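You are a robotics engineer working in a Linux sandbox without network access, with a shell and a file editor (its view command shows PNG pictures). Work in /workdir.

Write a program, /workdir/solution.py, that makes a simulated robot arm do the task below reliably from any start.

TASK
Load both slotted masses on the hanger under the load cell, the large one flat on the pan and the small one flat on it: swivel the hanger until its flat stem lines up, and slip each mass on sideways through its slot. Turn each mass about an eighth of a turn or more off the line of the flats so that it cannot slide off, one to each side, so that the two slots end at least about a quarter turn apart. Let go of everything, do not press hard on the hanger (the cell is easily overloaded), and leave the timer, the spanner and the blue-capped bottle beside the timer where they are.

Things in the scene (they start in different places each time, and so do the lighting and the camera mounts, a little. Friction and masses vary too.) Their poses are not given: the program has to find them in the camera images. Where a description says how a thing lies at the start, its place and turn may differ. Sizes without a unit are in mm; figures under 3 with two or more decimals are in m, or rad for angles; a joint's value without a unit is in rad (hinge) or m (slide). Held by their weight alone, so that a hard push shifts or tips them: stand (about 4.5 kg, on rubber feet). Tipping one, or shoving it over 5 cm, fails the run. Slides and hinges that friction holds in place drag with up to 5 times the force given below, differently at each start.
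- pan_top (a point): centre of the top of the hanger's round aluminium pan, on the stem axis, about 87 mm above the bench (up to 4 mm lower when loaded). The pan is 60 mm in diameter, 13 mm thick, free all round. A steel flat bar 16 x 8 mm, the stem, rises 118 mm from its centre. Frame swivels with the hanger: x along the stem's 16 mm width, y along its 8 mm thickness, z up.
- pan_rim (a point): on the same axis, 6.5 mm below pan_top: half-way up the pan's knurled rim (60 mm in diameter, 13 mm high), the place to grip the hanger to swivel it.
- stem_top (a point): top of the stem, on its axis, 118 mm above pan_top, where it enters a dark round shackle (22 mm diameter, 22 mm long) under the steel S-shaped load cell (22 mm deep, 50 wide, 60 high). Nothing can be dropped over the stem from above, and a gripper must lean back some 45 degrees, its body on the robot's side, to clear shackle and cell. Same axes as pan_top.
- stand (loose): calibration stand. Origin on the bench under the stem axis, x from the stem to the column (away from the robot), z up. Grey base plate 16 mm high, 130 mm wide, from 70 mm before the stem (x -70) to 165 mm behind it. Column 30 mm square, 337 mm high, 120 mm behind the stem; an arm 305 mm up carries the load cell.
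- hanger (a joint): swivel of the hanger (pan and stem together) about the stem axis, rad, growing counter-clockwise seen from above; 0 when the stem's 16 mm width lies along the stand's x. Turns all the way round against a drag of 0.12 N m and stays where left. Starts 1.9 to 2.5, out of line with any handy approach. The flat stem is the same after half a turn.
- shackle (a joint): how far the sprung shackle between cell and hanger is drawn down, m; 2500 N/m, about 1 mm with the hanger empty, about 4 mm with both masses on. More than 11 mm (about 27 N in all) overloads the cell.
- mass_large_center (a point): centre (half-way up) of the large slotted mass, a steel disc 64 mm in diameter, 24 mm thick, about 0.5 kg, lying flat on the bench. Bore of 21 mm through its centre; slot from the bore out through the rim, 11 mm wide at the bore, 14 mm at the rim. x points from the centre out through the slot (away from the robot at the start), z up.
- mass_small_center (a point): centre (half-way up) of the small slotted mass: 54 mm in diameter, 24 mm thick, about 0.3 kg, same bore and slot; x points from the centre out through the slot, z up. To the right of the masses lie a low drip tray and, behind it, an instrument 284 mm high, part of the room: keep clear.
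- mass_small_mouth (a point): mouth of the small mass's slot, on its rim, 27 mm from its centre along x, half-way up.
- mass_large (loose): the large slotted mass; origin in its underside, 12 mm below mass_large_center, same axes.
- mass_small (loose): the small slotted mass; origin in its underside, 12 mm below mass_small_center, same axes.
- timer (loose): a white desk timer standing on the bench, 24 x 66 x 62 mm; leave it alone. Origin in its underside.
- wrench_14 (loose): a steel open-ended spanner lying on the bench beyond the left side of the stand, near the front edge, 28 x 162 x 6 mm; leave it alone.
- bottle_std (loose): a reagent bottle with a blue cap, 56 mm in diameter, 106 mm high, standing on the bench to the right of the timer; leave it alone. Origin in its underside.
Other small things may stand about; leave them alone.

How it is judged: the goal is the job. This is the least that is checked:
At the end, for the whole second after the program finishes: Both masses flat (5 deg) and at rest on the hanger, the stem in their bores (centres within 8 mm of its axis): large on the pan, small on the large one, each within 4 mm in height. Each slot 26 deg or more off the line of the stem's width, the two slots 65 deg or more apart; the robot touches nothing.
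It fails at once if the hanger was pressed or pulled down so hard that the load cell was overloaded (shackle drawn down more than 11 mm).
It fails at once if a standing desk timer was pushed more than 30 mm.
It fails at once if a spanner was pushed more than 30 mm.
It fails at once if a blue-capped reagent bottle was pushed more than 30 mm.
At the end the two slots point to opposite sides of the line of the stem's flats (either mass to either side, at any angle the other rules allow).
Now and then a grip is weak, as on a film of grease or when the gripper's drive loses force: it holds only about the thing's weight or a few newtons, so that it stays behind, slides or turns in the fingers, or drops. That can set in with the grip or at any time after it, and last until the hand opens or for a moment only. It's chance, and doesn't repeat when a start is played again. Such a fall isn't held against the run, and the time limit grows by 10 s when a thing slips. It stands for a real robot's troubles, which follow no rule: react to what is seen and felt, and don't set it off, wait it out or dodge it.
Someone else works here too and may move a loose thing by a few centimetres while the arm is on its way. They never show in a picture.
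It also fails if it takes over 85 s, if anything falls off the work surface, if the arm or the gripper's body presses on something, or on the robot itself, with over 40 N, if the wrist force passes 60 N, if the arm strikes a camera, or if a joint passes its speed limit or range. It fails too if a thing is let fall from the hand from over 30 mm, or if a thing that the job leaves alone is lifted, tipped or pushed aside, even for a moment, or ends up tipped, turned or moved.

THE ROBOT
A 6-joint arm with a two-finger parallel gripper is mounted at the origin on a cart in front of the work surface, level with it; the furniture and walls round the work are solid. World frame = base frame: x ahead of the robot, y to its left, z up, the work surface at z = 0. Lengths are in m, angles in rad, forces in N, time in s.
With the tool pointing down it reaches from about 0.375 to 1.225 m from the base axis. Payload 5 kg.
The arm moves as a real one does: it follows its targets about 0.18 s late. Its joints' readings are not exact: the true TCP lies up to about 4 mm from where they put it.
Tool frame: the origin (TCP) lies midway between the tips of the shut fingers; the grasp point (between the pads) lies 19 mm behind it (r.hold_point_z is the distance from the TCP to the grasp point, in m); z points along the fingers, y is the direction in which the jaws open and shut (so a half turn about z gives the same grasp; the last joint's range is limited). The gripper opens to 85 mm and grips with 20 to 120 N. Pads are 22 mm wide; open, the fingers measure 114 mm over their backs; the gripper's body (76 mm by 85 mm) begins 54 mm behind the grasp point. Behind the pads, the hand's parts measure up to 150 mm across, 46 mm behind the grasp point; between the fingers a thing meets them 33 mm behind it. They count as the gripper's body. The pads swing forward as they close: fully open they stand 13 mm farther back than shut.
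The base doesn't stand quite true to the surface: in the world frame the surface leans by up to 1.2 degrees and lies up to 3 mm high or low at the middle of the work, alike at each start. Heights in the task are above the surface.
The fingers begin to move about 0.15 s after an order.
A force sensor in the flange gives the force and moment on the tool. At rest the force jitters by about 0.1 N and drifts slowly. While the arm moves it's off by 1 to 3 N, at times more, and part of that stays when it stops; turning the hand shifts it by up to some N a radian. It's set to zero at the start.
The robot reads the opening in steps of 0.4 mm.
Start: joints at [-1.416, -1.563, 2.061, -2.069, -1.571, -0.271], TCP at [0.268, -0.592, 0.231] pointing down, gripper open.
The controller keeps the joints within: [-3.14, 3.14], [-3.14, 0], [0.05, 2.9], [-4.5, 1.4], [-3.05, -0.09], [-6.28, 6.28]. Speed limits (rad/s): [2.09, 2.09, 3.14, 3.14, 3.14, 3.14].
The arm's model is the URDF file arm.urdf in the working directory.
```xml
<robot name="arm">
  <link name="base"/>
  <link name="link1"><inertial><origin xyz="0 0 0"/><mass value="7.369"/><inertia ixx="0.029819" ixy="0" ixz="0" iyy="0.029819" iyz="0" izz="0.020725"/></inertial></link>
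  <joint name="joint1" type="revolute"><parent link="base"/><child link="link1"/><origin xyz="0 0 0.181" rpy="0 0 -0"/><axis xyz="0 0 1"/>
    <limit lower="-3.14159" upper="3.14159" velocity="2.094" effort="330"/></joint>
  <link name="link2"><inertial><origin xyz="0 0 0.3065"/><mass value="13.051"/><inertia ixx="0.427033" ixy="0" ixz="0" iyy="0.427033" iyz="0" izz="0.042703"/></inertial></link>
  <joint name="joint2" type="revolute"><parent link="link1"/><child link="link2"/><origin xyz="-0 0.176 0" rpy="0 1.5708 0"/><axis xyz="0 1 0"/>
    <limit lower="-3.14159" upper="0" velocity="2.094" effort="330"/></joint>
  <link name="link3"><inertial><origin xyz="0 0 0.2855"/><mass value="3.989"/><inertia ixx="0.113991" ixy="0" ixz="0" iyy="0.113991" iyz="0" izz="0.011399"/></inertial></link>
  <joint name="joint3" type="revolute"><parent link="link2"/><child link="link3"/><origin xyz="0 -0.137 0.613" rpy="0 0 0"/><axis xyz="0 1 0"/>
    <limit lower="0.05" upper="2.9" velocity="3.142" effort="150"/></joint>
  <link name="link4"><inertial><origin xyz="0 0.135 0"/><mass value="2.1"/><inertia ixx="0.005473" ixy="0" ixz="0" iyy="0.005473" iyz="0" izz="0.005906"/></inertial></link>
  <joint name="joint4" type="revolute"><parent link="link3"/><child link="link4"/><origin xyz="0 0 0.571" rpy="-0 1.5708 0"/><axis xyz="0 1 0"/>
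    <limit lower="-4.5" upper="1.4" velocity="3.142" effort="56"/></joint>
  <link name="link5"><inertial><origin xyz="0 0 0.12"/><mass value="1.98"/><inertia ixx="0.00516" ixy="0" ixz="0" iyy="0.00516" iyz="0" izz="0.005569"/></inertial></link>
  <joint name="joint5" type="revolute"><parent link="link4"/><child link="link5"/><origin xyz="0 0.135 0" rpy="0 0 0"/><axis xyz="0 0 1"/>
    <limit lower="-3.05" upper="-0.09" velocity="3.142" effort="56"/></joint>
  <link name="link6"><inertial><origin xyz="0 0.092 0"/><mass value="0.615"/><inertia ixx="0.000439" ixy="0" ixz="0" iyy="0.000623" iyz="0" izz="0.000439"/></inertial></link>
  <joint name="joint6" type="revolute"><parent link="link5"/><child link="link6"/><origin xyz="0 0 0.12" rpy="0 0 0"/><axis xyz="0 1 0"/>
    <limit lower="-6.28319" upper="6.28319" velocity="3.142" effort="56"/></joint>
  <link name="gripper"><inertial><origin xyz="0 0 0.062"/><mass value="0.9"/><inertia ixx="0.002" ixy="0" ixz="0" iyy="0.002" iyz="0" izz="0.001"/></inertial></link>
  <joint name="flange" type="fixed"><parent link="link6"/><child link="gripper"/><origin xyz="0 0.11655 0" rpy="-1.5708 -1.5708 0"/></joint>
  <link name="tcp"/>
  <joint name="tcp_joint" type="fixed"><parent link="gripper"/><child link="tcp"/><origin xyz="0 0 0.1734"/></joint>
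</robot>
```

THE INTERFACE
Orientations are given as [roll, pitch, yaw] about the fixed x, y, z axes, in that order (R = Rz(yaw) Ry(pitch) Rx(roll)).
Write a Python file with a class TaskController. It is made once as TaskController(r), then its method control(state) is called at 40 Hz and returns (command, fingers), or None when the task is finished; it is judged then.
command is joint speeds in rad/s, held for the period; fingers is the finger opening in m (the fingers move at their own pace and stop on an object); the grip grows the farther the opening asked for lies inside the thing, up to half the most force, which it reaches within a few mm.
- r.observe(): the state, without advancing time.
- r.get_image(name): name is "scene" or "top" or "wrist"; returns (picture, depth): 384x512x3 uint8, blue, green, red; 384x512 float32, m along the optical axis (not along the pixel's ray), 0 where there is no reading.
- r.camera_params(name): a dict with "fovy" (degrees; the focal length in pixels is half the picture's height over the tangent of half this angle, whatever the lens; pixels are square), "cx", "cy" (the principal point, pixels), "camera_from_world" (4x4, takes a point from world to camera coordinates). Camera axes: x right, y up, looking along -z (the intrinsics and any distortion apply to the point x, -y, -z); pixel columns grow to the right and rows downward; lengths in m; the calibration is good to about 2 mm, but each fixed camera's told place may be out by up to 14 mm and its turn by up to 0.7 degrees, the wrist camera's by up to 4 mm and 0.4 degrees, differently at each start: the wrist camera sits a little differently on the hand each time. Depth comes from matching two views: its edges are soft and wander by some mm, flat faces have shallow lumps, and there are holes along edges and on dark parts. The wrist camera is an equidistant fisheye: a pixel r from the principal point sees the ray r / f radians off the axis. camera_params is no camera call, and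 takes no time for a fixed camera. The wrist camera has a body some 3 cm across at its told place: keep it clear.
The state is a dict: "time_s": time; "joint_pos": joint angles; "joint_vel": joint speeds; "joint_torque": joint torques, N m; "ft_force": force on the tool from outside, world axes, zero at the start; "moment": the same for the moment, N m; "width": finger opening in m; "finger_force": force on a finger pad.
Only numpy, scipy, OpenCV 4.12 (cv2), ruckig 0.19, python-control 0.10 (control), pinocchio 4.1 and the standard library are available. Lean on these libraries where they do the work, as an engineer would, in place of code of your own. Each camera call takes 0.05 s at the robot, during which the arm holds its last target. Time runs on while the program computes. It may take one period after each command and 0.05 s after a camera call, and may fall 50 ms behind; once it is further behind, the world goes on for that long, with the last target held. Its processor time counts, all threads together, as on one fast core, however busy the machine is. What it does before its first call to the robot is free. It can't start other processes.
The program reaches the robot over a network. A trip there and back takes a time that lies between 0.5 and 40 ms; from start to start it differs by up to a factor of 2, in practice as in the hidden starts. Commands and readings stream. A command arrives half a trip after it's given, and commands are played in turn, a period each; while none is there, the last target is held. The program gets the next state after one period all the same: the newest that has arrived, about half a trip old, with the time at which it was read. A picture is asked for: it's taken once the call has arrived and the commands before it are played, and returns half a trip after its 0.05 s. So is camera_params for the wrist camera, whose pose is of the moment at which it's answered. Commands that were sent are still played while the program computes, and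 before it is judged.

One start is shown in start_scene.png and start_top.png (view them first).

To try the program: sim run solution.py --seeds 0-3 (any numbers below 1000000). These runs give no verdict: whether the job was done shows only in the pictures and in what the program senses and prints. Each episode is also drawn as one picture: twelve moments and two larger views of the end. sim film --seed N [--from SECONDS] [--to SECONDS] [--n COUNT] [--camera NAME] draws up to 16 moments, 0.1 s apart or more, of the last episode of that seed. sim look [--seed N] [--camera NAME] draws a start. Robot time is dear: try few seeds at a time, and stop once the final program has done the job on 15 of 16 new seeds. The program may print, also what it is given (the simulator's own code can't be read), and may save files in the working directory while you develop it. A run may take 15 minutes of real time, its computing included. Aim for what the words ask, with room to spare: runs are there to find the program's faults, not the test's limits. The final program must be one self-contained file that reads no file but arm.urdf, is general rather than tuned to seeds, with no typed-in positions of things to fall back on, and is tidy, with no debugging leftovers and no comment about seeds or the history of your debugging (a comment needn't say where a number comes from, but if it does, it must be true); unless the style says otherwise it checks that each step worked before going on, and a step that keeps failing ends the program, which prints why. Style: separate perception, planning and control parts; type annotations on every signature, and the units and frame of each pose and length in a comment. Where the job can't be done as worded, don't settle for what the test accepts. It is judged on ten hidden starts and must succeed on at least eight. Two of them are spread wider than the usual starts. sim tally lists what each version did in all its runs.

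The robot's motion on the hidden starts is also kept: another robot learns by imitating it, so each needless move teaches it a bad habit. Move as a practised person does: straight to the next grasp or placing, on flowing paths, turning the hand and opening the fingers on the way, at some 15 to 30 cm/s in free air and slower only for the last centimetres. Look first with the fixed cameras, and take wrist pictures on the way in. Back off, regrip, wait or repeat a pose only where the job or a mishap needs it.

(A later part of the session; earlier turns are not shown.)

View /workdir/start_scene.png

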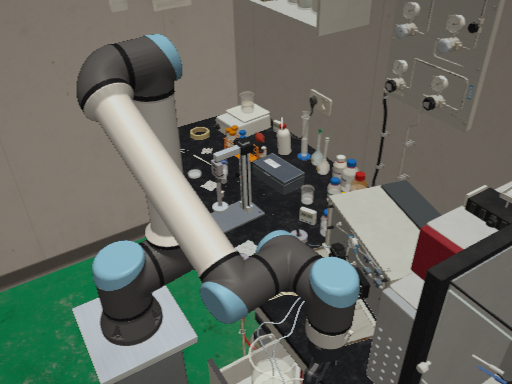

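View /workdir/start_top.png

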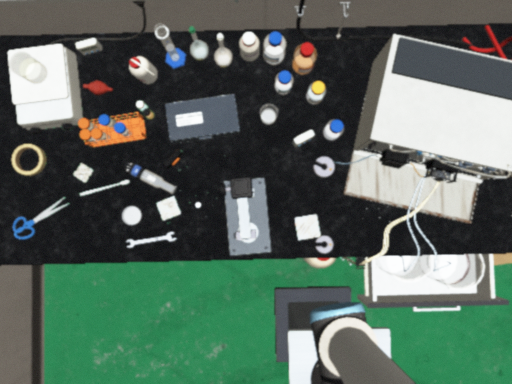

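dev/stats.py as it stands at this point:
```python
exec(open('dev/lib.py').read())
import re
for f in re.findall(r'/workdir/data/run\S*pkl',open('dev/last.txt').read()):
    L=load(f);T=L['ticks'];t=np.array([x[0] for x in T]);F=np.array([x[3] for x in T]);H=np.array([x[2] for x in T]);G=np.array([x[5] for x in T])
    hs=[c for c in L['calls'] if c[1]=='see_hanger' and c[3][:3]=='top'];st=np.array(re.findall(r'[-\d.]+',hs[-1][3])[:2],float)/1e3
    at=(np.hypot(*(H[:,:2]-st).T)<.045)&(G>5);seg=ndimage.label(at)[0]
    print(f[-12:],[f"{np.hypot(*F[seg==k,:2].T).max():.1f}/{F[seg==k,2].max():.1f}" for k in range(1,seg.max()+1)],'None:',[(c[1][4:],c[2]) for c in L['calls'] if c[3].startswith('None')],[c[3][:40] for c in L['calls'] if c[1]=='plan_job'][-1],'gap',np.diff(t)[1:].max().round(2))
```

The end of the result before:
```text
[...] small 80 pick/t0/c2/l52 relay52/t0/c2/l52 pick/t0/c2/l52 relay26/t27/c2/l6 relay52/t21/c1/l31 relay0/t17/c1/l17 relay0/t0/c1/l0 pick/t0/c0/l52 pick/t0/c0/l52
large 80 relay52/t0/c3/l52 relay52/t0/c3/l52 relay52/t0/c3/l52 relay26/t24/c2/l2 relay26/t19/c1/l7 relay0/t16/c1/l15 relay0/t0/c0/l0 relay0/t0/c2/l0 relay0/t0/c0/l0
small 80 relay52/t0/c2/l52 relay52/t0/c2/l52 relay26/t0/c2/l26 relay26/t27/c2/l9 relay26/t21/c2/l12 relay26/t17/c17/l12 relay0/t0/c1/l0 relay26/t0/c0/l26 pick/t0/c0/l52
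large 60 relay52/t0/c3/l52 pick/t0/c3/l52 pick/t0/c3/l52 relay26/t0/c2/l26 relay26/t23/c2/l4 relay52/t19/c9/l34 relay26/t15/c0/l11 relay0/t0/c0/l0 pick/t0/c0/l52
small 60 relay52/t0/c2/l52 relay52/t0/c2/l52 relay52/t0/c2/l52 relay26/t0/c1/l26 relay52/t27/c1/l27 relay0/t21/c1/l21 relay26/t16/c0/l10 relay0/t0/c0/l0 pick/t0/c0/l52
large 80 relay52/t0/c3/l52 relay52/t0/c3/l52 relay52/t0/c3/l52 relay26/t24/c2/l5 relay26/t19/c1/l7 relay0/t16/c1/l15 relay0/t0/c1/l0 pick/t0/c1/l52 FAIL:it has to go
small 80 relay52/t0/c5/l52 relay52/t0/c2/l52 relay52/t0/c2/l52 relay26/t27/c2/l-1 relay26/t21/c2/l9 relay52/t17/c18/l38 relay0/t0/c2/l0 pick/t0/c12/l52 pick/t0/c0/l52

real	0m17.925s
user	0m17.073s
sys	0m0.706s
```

```bash
cd /workdir && (cat dev/logged.py; echo "FAULTS=[('L',.062,.003,6),('S',.06,.003,6)]"; cat dev/fault.py) > dev/f_b.py; sim run dev/f_b.py --seeds 9-9 | tee dev/last.txt;python dev/show.py $(grep -o '/workdir/data/run.*pkl' dev/last.txt | tail -1) | grep -v 'see_mass.*None' | tail -n +14
```

View /workdir/pics/sheet.png

```text
seed 9: ran (65.89 s, 0.56 s of it while the program computed)
  peaks (forces smoothed over 0.04 s; joint_speed as a share of its limit): {'wrist_N': 23.43, 'joint_speed': 0.55}; upsets: ['mass_large was moved 22 mm at 3.1 s']
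  printed:
    LOG /workdir/data/run_19328.45.pkl
      8.6 s: the large mass now lies where the hand has no room
      8.6 s: the large mass has to be laid handier first
    FAULT L 16.6667
     17.1 s: the large mass has left the fingers
     21.5 s: the large mass has to be laid handier first
     37.6 s: the large mass is on, its slot +51 degrees off the line
     40.9 s: the small mass has left the fingers
    FAULT S 45.475
     45.9 s: the small mass has left the fingers
     47.8 s: the small mass has to be laid handier first
     64.1 s: the small mass is on, its slot -52 degrees off the line
seed 9 drawn, picture: /workdir/pics/film_31_9.png
1 run
8.61 plan_relay 5 pt [ -1.1   0.  -22.1] lean 26.0 skew 30.0 | top [589.6 196.2  37.7] h 79.7 tilt 0.0  [409ms]
8.61 plan_route 5 [[0.55, 0.13, 0.1, 0.61, 0.45]]  [4ms]
9.11 see_mass 6 top [569.3 137.5  36.6] h 65.2 tilt 0.9  [14ms]
9.76 see_mass 7 top [569.7 138.3  35.8] h 65.9 tilt 0.4  [20ms]
10.58 plan_route 7 [[0.59, 0.2, 0.07, 0.87, 0.45]]  [5ms]
13.01 plan_pick 7 pt [  3.2   0.  -18.7] lean 52.0 skew 32.0  [2ms]
13.01 plan_route 7 [[0.56, 0.16, 0.1, 0.83, 0.91]]  [4ms]
13.36 see_mass 8 top [588.6 195.3  35.9] h 79.9 tilt 0.6  [26ms]
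14.34 see_mass 9 top [587.8 194.7  36.6] h 78.9 tilt 0.6  [19ms]
15.22 plan_route 9 [[0.45, 0.25, 0.13, 0.83, 0.91]]  [4ms]
15.77 see_held_mass 10 top [581.5 197.1  62. ] h 78.6 tilt 0.6 pt [  2.5   0.1 -17.9] lean 51.3 skew 31.6 [16ms]
16.22 see_held_mass 11 top [505.1 227.1 109. ] h 78.9 tilt 0.6 pt [  2.5   0.  -17.9] lean 51.4 skew 31.5 [15ms]
16.22 see_hanger 11 None  [4ms]
16.37 see_held_mass 12 top [477.4 239.3 120.9] h 79.0 tilt 0.6 pt [  2.5   0.  -17.9] lean 51.4 skew 31.4 [12ms]
16.37 see_hanger 12 top [466.8 316.5 100.3] h 79.7 tilt 0.0  [12ms]
16.69 see_held_mass 13 top [457.2 258.4 127. ] h 79.6 tilt 0.5 pt [  2.5   0.1 -17.8] lean 51.4 skew 31.7 [16ms]
16.69 see_hanger 13 top [466.5 316.8 100.5] h 79.7 tilt 0.0  [16ms]
17.39 plan_route 13 [[0.46, 0.17, 0.18, 1.61, 0.91]]  [8ms]
19.09 see_stem 14 top [469.  316.3 100.5] h 79.7 tilt 0.0  [9ms]
19.09 plan_route 14 [[0.46, 0.24, 0.18, 0.66, 0.54], [0.36, 0.3, 0.18, -0.29, 0.91]]  [46ms]
21.48 see_stem 15 top [466.1 315.9 100.5] h 81.5 tilt 0.0  [8ms]
21.48 see_mass 15 top [439.  186.9  34.5] h -104.9 tilt 1.0  [36ms]
21.48 plan_pick 15 None  [4ms]
21.48 plan_relay 15 pt [ -8.    0.  -24.7] lean 0.0 skew 195.0 | top [489.6 196.2  37.7] h 109.7 tilt 0.0  [382ms]
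21.48 plan_route 15 [[0.44, 0.19, 0.1, 1.05, 0.0]]  [4ms]
22.96 see_mass 16 top [441.3 185.7  35.4] h -105.8 tilt 1.0  [15ms]
23.43 see_mass 17 top [441.1 186.2  35. ] h -106.6 tilt 1.0  [16ms]
24.23 plan_route 17 [[0.49, 0.2, 0.07, -1.49, -0.02]]  [0ms]
28.53 plan_pick 17 pt [  3.2   0.  -18.7] lean 52.0 skew 32.0  [8ms]
28.53 plan_route 17 [[0.48, 0.15, 0.1, 1.36, 0.91]]  [8ms]
29.01 see_mass 18 top [488.9 197.   35.1] h 109.6 tilt 0.4  [19ms]
31.96 see_mass 19 top [489.8 195.7  36.2] h 109.2 tilt 0.7  [21ms]
32.81 plan_route 19 [[0.45, 0.25, 0.13, 0.83, 0.91]]  [7ms]
33.36 see_held_mass 20 top [488.2 198.8  62.4] h 107.0 tilt 0.7 pt [  2.9   0.1 -17.7] lean 51.3 skew 31.5 [17ms]
33.66 see_held_mass 21 top [476.  215.9  94.3] h 96.9 tilt 0.3 pt [  2.9   0.1 -17.7] lean 51.6 skew 31.7 [11ms]
33.66 see_hanger 21 top [466.7 316.2 100.5] h 81.5 tilt 0.0  [12ms]
34.27 see_held_mass 22 top [457.  259.5 128.2] h 80.3 tilt 0.3 pt [  2.9   0.1 -17.6] lean 51.5 skew 31.9 [14ms]
34.27 see_hanger 22 top [466.6 317.  100.4] h 81.5 tilt 0.0  [20ms]
35.39 see_held_mass 23 top [465.8 313.4 128.2] h 79.0 tilt 0.3 pt [  3.    0.1 -17.6] lean 51.3 skew 31.1 [16ms]
35.39 see_hanger 23 top [466.2 317.2 100.4] h 79.7 tilt 0.0  [16ms]
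37.57 see_stem 24 top [468.1 316.6 100.4] h 79.7 tilt 0.0  [13ms]
37.57 see_mass 24 top [466.4 316.4 121.6] h 130.7 tilt 0.7  [20ms]
37.57 plan_pick 24 pt [  3.2   0.  -16.5] lean 52.0 skew -28.0  [8ms]
37.57 plan_route 24 [[0.52, 0.02, 0.1, 1.36, 0.91]]  [8ms]
38.94 see_mass 25 top [526.9  61.7  35.3] h 57.0 tilt 0.4  [15ms]
39.42 see_mass 26 top [526.6  62.4  35.3] h 57.4 tilt 0.5  [18ms]
40.37 plan_route 26 [[0.46, 0.25, 0.16, 1.88, 0.91]]  [1ms]
41.22 plan_route 26 [[0.53, 0.01, 0.13, 1.66, 0.91]]  [4ms]
42.09 see_mass 27 top [526.7  61.7  35.3] h 56.8 tilt 0.5  [20ms]
42.09 plan_pick 27 pt [  3.2   0.  -16.5] lean 52.0 skew -28.0  [8ms]
42.09 plan_route 27 [[0.52, 0.02, 0.1, 1.48, 0.91]]  [4ms]
42.50 see_mass 28 top [526.4  62.7  35.1] h 57.0 tilt 0.4  [22ms]
43.00 see_mass 29 top [525.8  62.8  35.1] h 56.9 tilt 0.4  [18ms]
43.85 plan_route 29 [[0.46, 0.25, 0.16, 1.88, 0.91]]  [4ms]
44.40 see_held_mass 30 top [523.5  69.9  60.9] h 57.3 tilt 0.4 pt [  3.    0.1 -15.6] lean 51.8 skew -28.4 [10ms]
45.05 see_held_mass 31 top [477.9 194.8 129.1] h 72.7 tilt 0.6 pt [  3.    0.2 -15.8] lean 51.6 skew -28.1 [12ms]
45.05 see_hanger 31 top [468.8 316.1 121.8] h 79.7 tilt 0.0  [8ms]
45.52 see_held_mass 32 top [460.1 264.4 149.8] h 79.4 tilt 0.3 pt [  3.    0.3 -15.7] lean 51.6 skew -28.1 [15ms]
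45.52 see_hanger 32 top [468.9 316.6 121.8] h 79.7 tilt 0.0  [12ms]
46.20 plan_route 32 [[0.48, 0.25, 0.16, 1.88, 0.9]]  [8ms]
46.92 see_stem 33 top [468.7 316.4 121.8] h 78.4 tilt 0.0  [11ms]
46.92 plan_route 33 [[0.47, 0.18, 0.18, 1.61, 0.91]]  [4ms]
47.77 see_stem 34 top [469.4 316.2 121.8] h 78.4 tilt 0.0  [8ms]
47.77 see_mass 34 top [451.  209.1  36. ] h -104.8 tilt 0.5  [28ms]
47.77 plan_pick 34 None  [4ms]
47.77 plan_relay 34 pt [ -8.    0.  -22.7] lean 0.0 skew -15.0 | top [474.6 161.2  37.7] h 79.7 tilt 0.0  [307ms]
47.77 plan_route 34 [[0.46, 0.2, 0.12, 0.02, 0.16], [0.45, 0.21, 0.1, -1.57, 0.0]]  [12ms]
48.86 see_mass 35 top [450.1 209.9  36.5] h -103.5 tilt 0.7  [16ms]
51.26 see_mass 36 top [449.  209.5  35.1] h -103.6 tilt 0.5  [12ms]
52.06 plan_route 36 [[0.47, 0.16, 0.07, 1.65, 0.01]]  [3ms]
56.93 plan_pick 36 pt [  3.2   0.  -16.5] lean 52.0 skew -28.0  [8ms]
56.93 plan_route 36 [[0.49, 0.12, 0.1, 1.88, 0.91]]  [4ms]
57.38 see_mass 37 top [474.5 161.   34.9] h 79.9 tilt 0.8  [17ms]
58.63 see_mass 38 top [475.9 158.7  35.1] h 81.3 tilt 0.7  [14ms]
59.48 plan_route 38 [[0.46, 0.25, 0.16, 1.88, 0.91]]  [5ms]
60.03 see_held_mass 39 top [474.8 164.8  63. ] h 80.9 tilt 0.6 pt [  3.    0.2 -15.6] lean 51.5 skew -28.2 [11ms]
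60.41 see_held_mass 40 top [465.1 216.  121.6] h 79.6 tilt 0.5 pt [  2.9   0.1 -15.5] lean 51.6 skew -28.7 [10ms]
60.41 see_hanger 40 top [468.6 317.6 123. ] h 78.4 tilt 0.0  [12ms]
60.84 see_held_mass 41 top [460.  264.7 149.8] h 79.4 tilt 0.5 pt [  2.9   0.3 -15.6] lean 51.8 skew -28.6 [10ms]
60.84 see_hanger 41 top [469.  316.5 121.8] h 78.4 tilt 0.0  [12ms]
61.89 see_held_mass 42 top [468.  313.1 149.6] h 80.3 tilt 0.4 pt [  3.    0.1 -15.5] lean 51.7 skew -28.0 [7ms]
61.89 see_hanger 42 top [468.4 316.7 121.8] h 78.1 tilt 0.0  [8ms]
64.04 see_stem 43 top [466.5 317.  121.8] h 78.1 tilt 0.0  [12ms]
64.04 see_mass 43 top [468.  315.8 144.7] h 26.5 tilt 0.7  [16ms]
gaps [(0.1, 0.12), (8.6, 0.17), (19.1, 0.22), (21.5, 0.18), (47.0, 0.22), (47.8, 0.16)] t0 0.1
```

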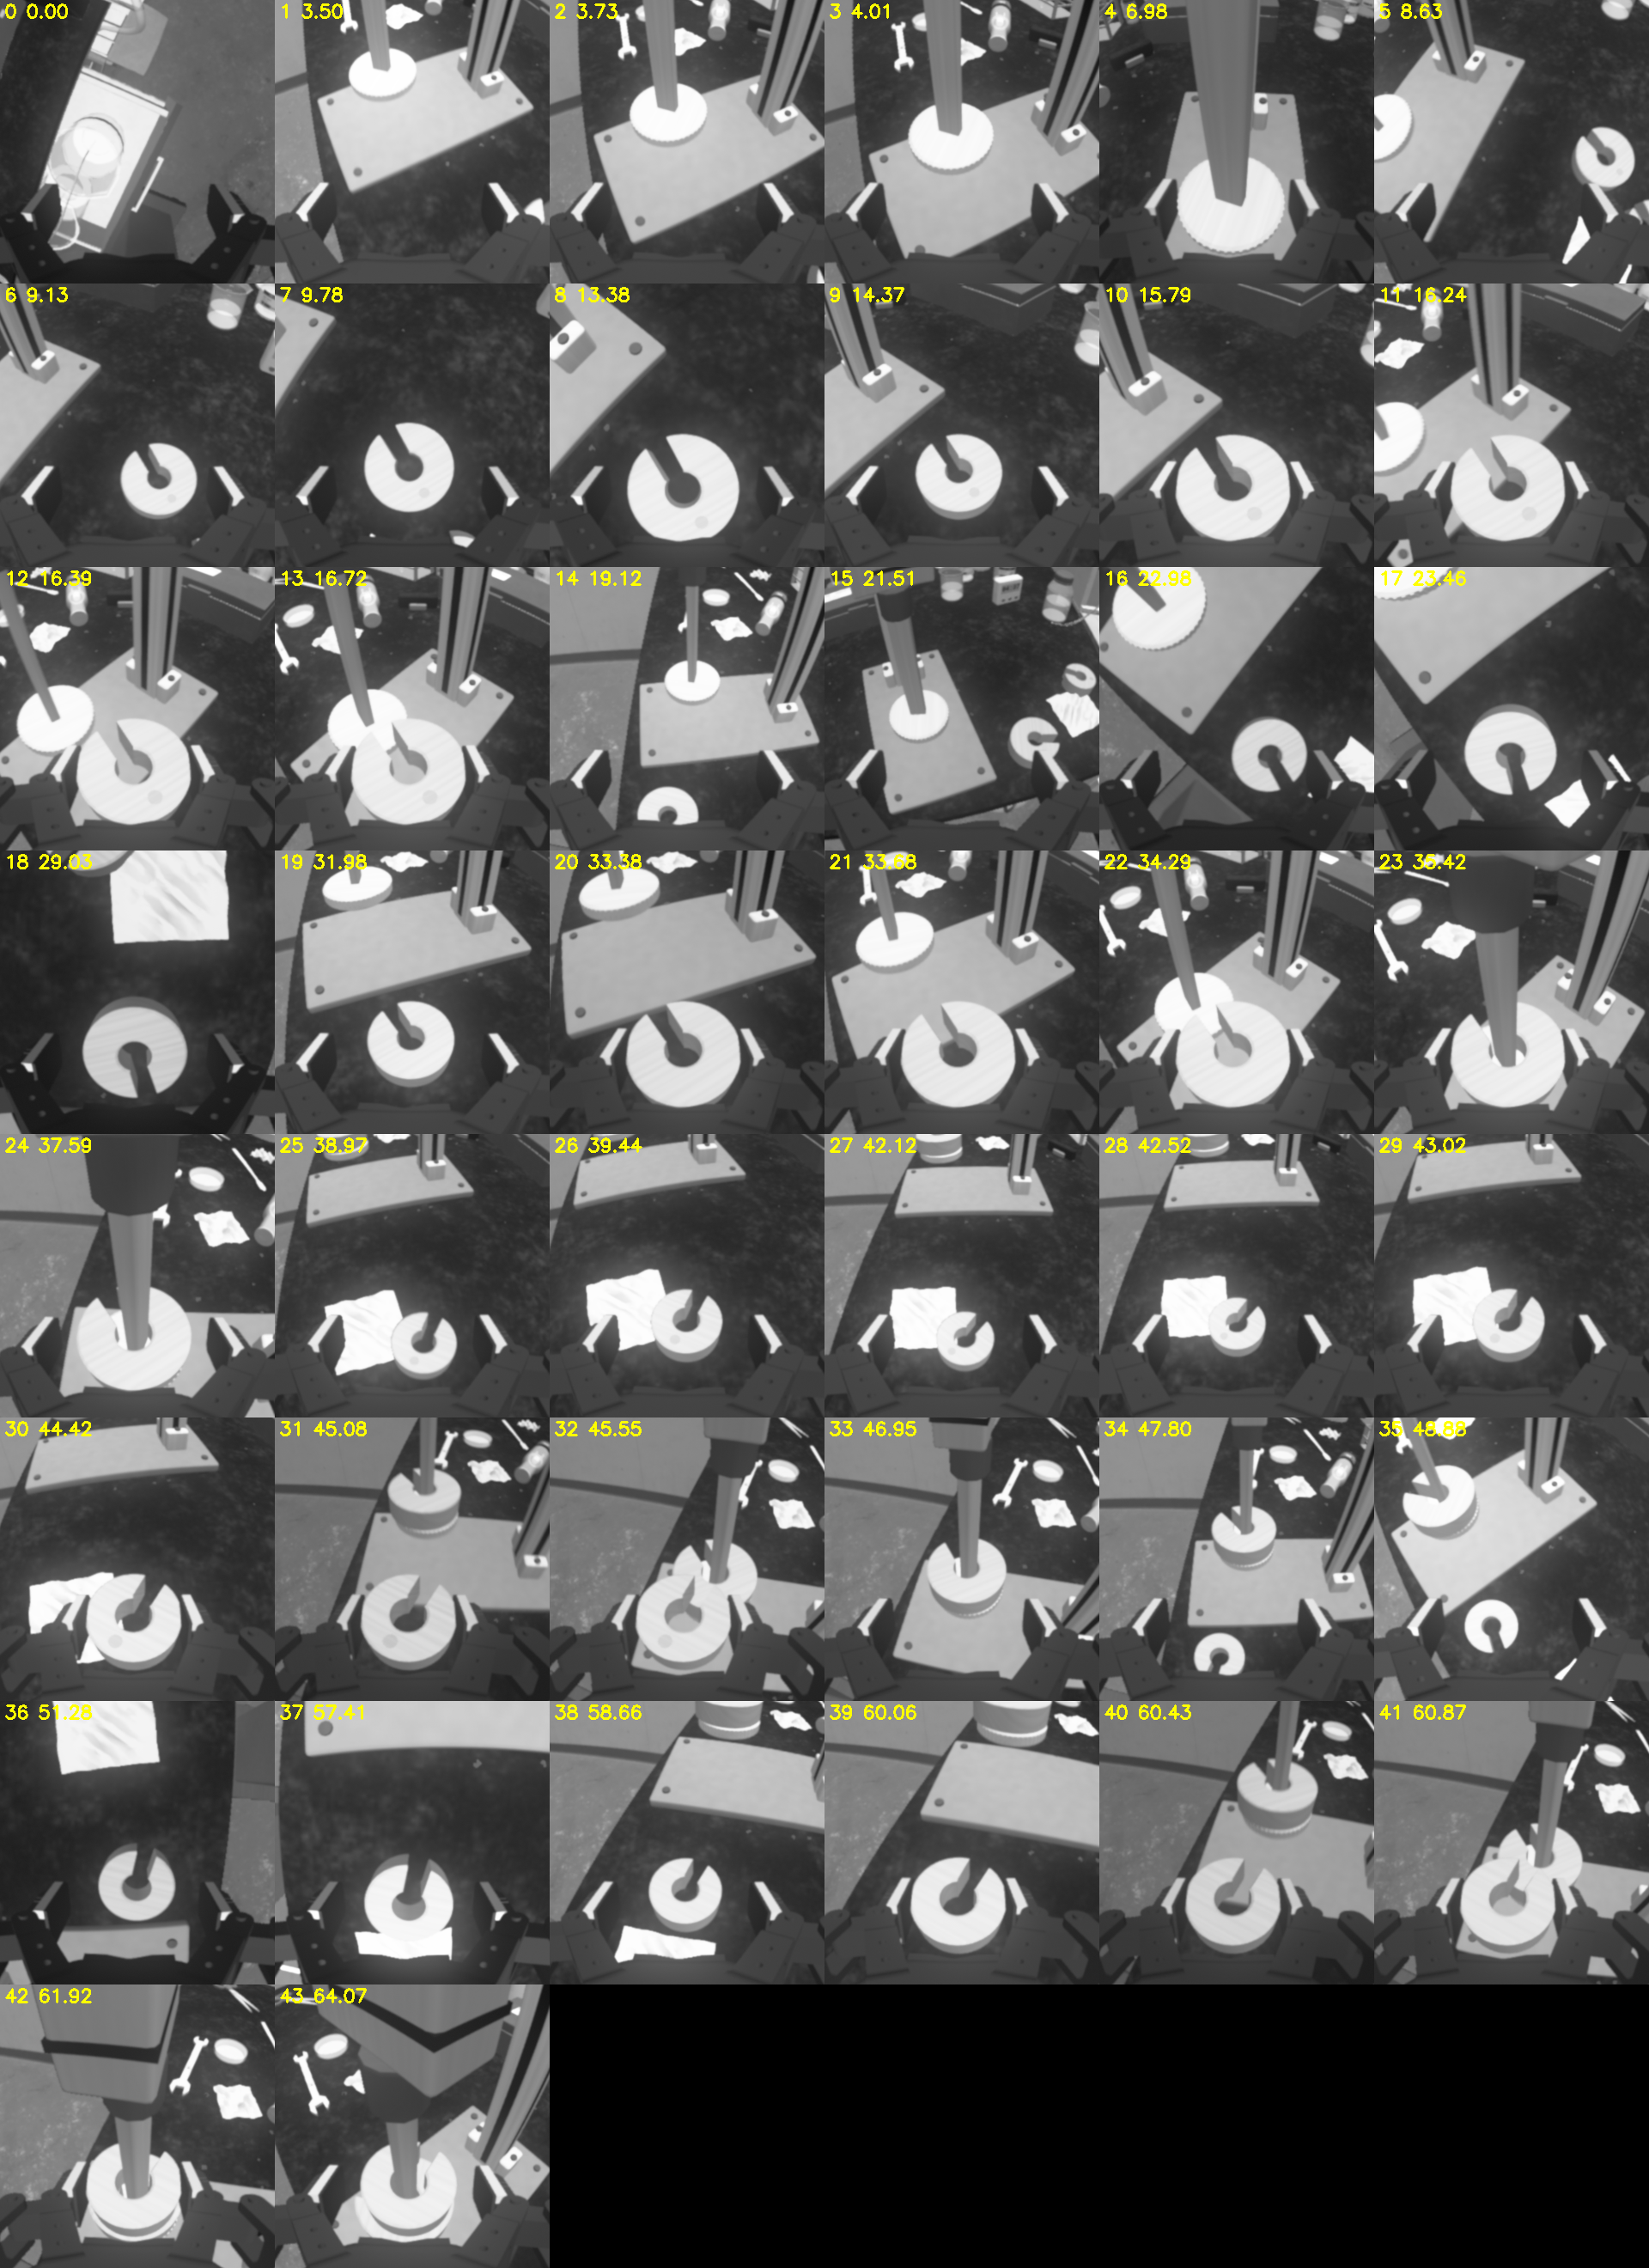

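```bash
cd /workdir && cat > dev/t12.py <<'E'
exec(open('dev/lib.py').read())
L=load(sys.argv[1])
for x in L['ticks']:
    if float(sys.argv[2])<x[0]<float(sys.argv[3]):print('%.2f'%x[0],x[2][:3]*1e3,x[3],'w %.1f f %.1f'%(x[4]*1e3,x[5]))
E
python dev/t12.py data/run_19328.45.pkl 39.9 41.3
```

```text
39.92 [525.96  52.69  48.75] [ 0.14  0.1  -0.16] w 75.9 f 0.0
39.94 [526.03  53.97  46.99] [ 0.26  0.16 -0.12] w 75.9 f 0.0
39.97 [526.09  55.17  45.32] [ 0.17  0.4  -0.03] w 75.9 f 0.0
39.99 [526.15  56.28  43.78] [0.38 0.26 0.03] w 75.9 f 0.0
40.02 [526.21  57.3   42.42] [ 0.5   0.23 -0.17] w 75.9 f 0.0
40.04 [526.25  58.21  41.15] [ 0.56  0.36 -0.32] w 75.9 f 0.0
40.07 [526.28  59.01  40.04] [ 0.51  0.41 -0.2 ] w 75.9 f 0.0
40.09 [526.31  59.69  39.1 ] [ 0.44  0.35 -0.14] w 75.9 f 0.0
40.12 [526.34  60.26  38.31] [ 0.37  0.07 -0.02] w 75.9 f 0.0
40.14 [526.36  60.72  37.66] [ 0.18 -0.17  0.06] w 75.9 f 0.0
40.17 [526.39  61.09  37.14] [ 0.16 -0.16  0.01] w 75.9 f 0.0
40.19 [526.42  61.39  36.73] [ 0.28 -0.2  -0.09] w 75.9 f 0.0
40.22 [526.44  61.62  36.4 ] [ 0.32 -0.16 -0.07] w 75.9 f 0.0
40.24 [526.46  61.8   36.15] [ 0.25  0.01 -0.04] w 73.7 f 0.0
40.27 [526.48  61.94  35.95] [0.33 0.07 0.04] w 70.4 f 0.0
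40.29 [526.49  62.05  35.8 ] [ 0.4  -0.01  0.15] w 66.8 f 0.0
40.32 [526.51  62.12  35.68] [ 0.27 -0.02  0.2 ] w 63.1 f 0.0
40.34 [526.52  62.19  35.59] [ 0.22 -0.05  0.24] w 59.5 f 0.0
40.37 [526.53  62.23  35.52] [ 0.2  -0.13  0.24] w 55.8 f 0.0
40.39 [526.55  62.28  35.5 ] [-2.59 -2.05 15.53] w 52.2 f 45.3
40.42 [526.83  62.24  35.69] [-4.78 -2.56 24.2 ] w 51.8 f 60.2
40.44 [526.84  62.26  35.7 ] [-3.99 -1.54 17.12] w 51.8 f 60.3
40.47 [526.85  62.26  35.7 ] [-3.64 -1.92 16.47] w 51.8 f 60.3
40.49 [526.84  62.26  35.72] [-3.29 -1.91 15.63] w 51.8 f 60.4
40.52 [526.84  62.26  35.74] [-2.6  -1.63 13.51] w 51.8 f 60.8
40.54 [526.83  62.25  35.79] [-1.14 -1.    9.82] w 51.8 f 61.4
40.57 [526.76  62.26  35.85] [ 0.36 -0.44  3.06] w 51.8 f 62.5
40.59 [526.65  62.28  35.94] [ 0.7  -0.18 -2.43] w 51.8 f 62.4
40.62 [526.52  62.33  36.17] [ 0.39 -0.09 -3.44] w 51.8 f 62.4
40.64 [526.43  62.38  36.61] [ 0.28 -0.26 -2.97] w 52.9 f 22.6
40.67 [526.4   62.41  37.3 ] [ 0.45 -0.16 -2.18] w 53.3 f 11.8
40.69 [526.39  62.43  38.25] [ 0.58  0.07 -1.86] w 53.3 f 9.4
40.72 [526.4   62.45  39.48] [ 0.59  0.01 -2.09] w 53.3 f 8.9
40.74 [526.4   62.48  41.  ] [ 0.97 -0.06 -2.19] w 53.3 f 8.3
40.77 [526.39  62.56  42.83] [ 1.44 -0.03 -2.03] w 53.3 f 7.4
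40.79 [526.34  62.74  44.95] [ 1.16  0.07 -1.81] w 53.3 f 6.3
40.82 [526.26  63.06  47.33] [ 1.01 -0.16 -1.5 ] w 53.3 f 4.8
40.84 [526.1   63.58  49.95] [ 1.3  -0.58 -1.53] w 53.3 f 2.9
40.87 [525.85  64.36  52.76] [ 1.42 -0.79 -1.06] w 51.8 f 0.0
40.89 [525.46  65.47  55.7 ] [ 0.8  -0.91 -0.56] w 48.2 f 0.0
40.92 [524.93  67.    58.74] [ 0.48 -0.89 -0.7 ] w 44.2 f 0.0
40.94 [524.24  68.96  61.83] [ 0.83 -1.1  -0.64] w 42.3 f 0.0
40.97 [523.39  71.38  64.94] [ 0.53 -1.63 -0.58] w 42.0 f 0.0
40.99 [522.35  74.28  68.03] [ 0.14 -1.33 -0.23] w 42.0 f 0.0
41.02 [521.16  77.65  71.1 ] [ 0.22 -1.01  0.06] w 42.0 f 0.0
41.04 [519.79  81.46  74.12] [ 0.58 -1.39  0.05] w 42.0 f 0.0
41.07 [518.28  85.66  77.09] [ 0.58 -1.35  0.07] w 42.0 f 0.0
41.09 [516.64  90.17  79.99] [ 0.58 -0.77  0.1 ] w 42.0 f 0.0
41.12 [514.92  94.9   82.81] [ 1.03 -0.35  0.04] w 42.0 f 0.0
41.14 [513.14  99.74  85.54] [ 1.03 -0.36  0.55] w 44.5 f 0.0
41.17 [511.34 104.6   88.16] [ 0.55 -0.44  1.09] w 47.8 f 0.0
41.19 [509.57 109.36  90.63] [ 0.21 -0.    0.75] w 51.5 f 0.0
41.22 [507.85 113.91  92.95] [0.15 0.7  0.56] w 55.1 f 0.0
41.24 [506.22 118.19  95.08] [0.17 0.71 0.51] w 58.8 f 0.0
41.27 [504.72 122.12  97.01] [-0.04  0.72  0.4 ] w 62.4 f 0.0
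41.29 [503.35 125.65  98.72] [0.11 1.07 0.66] w 66.1 f 0.0
```

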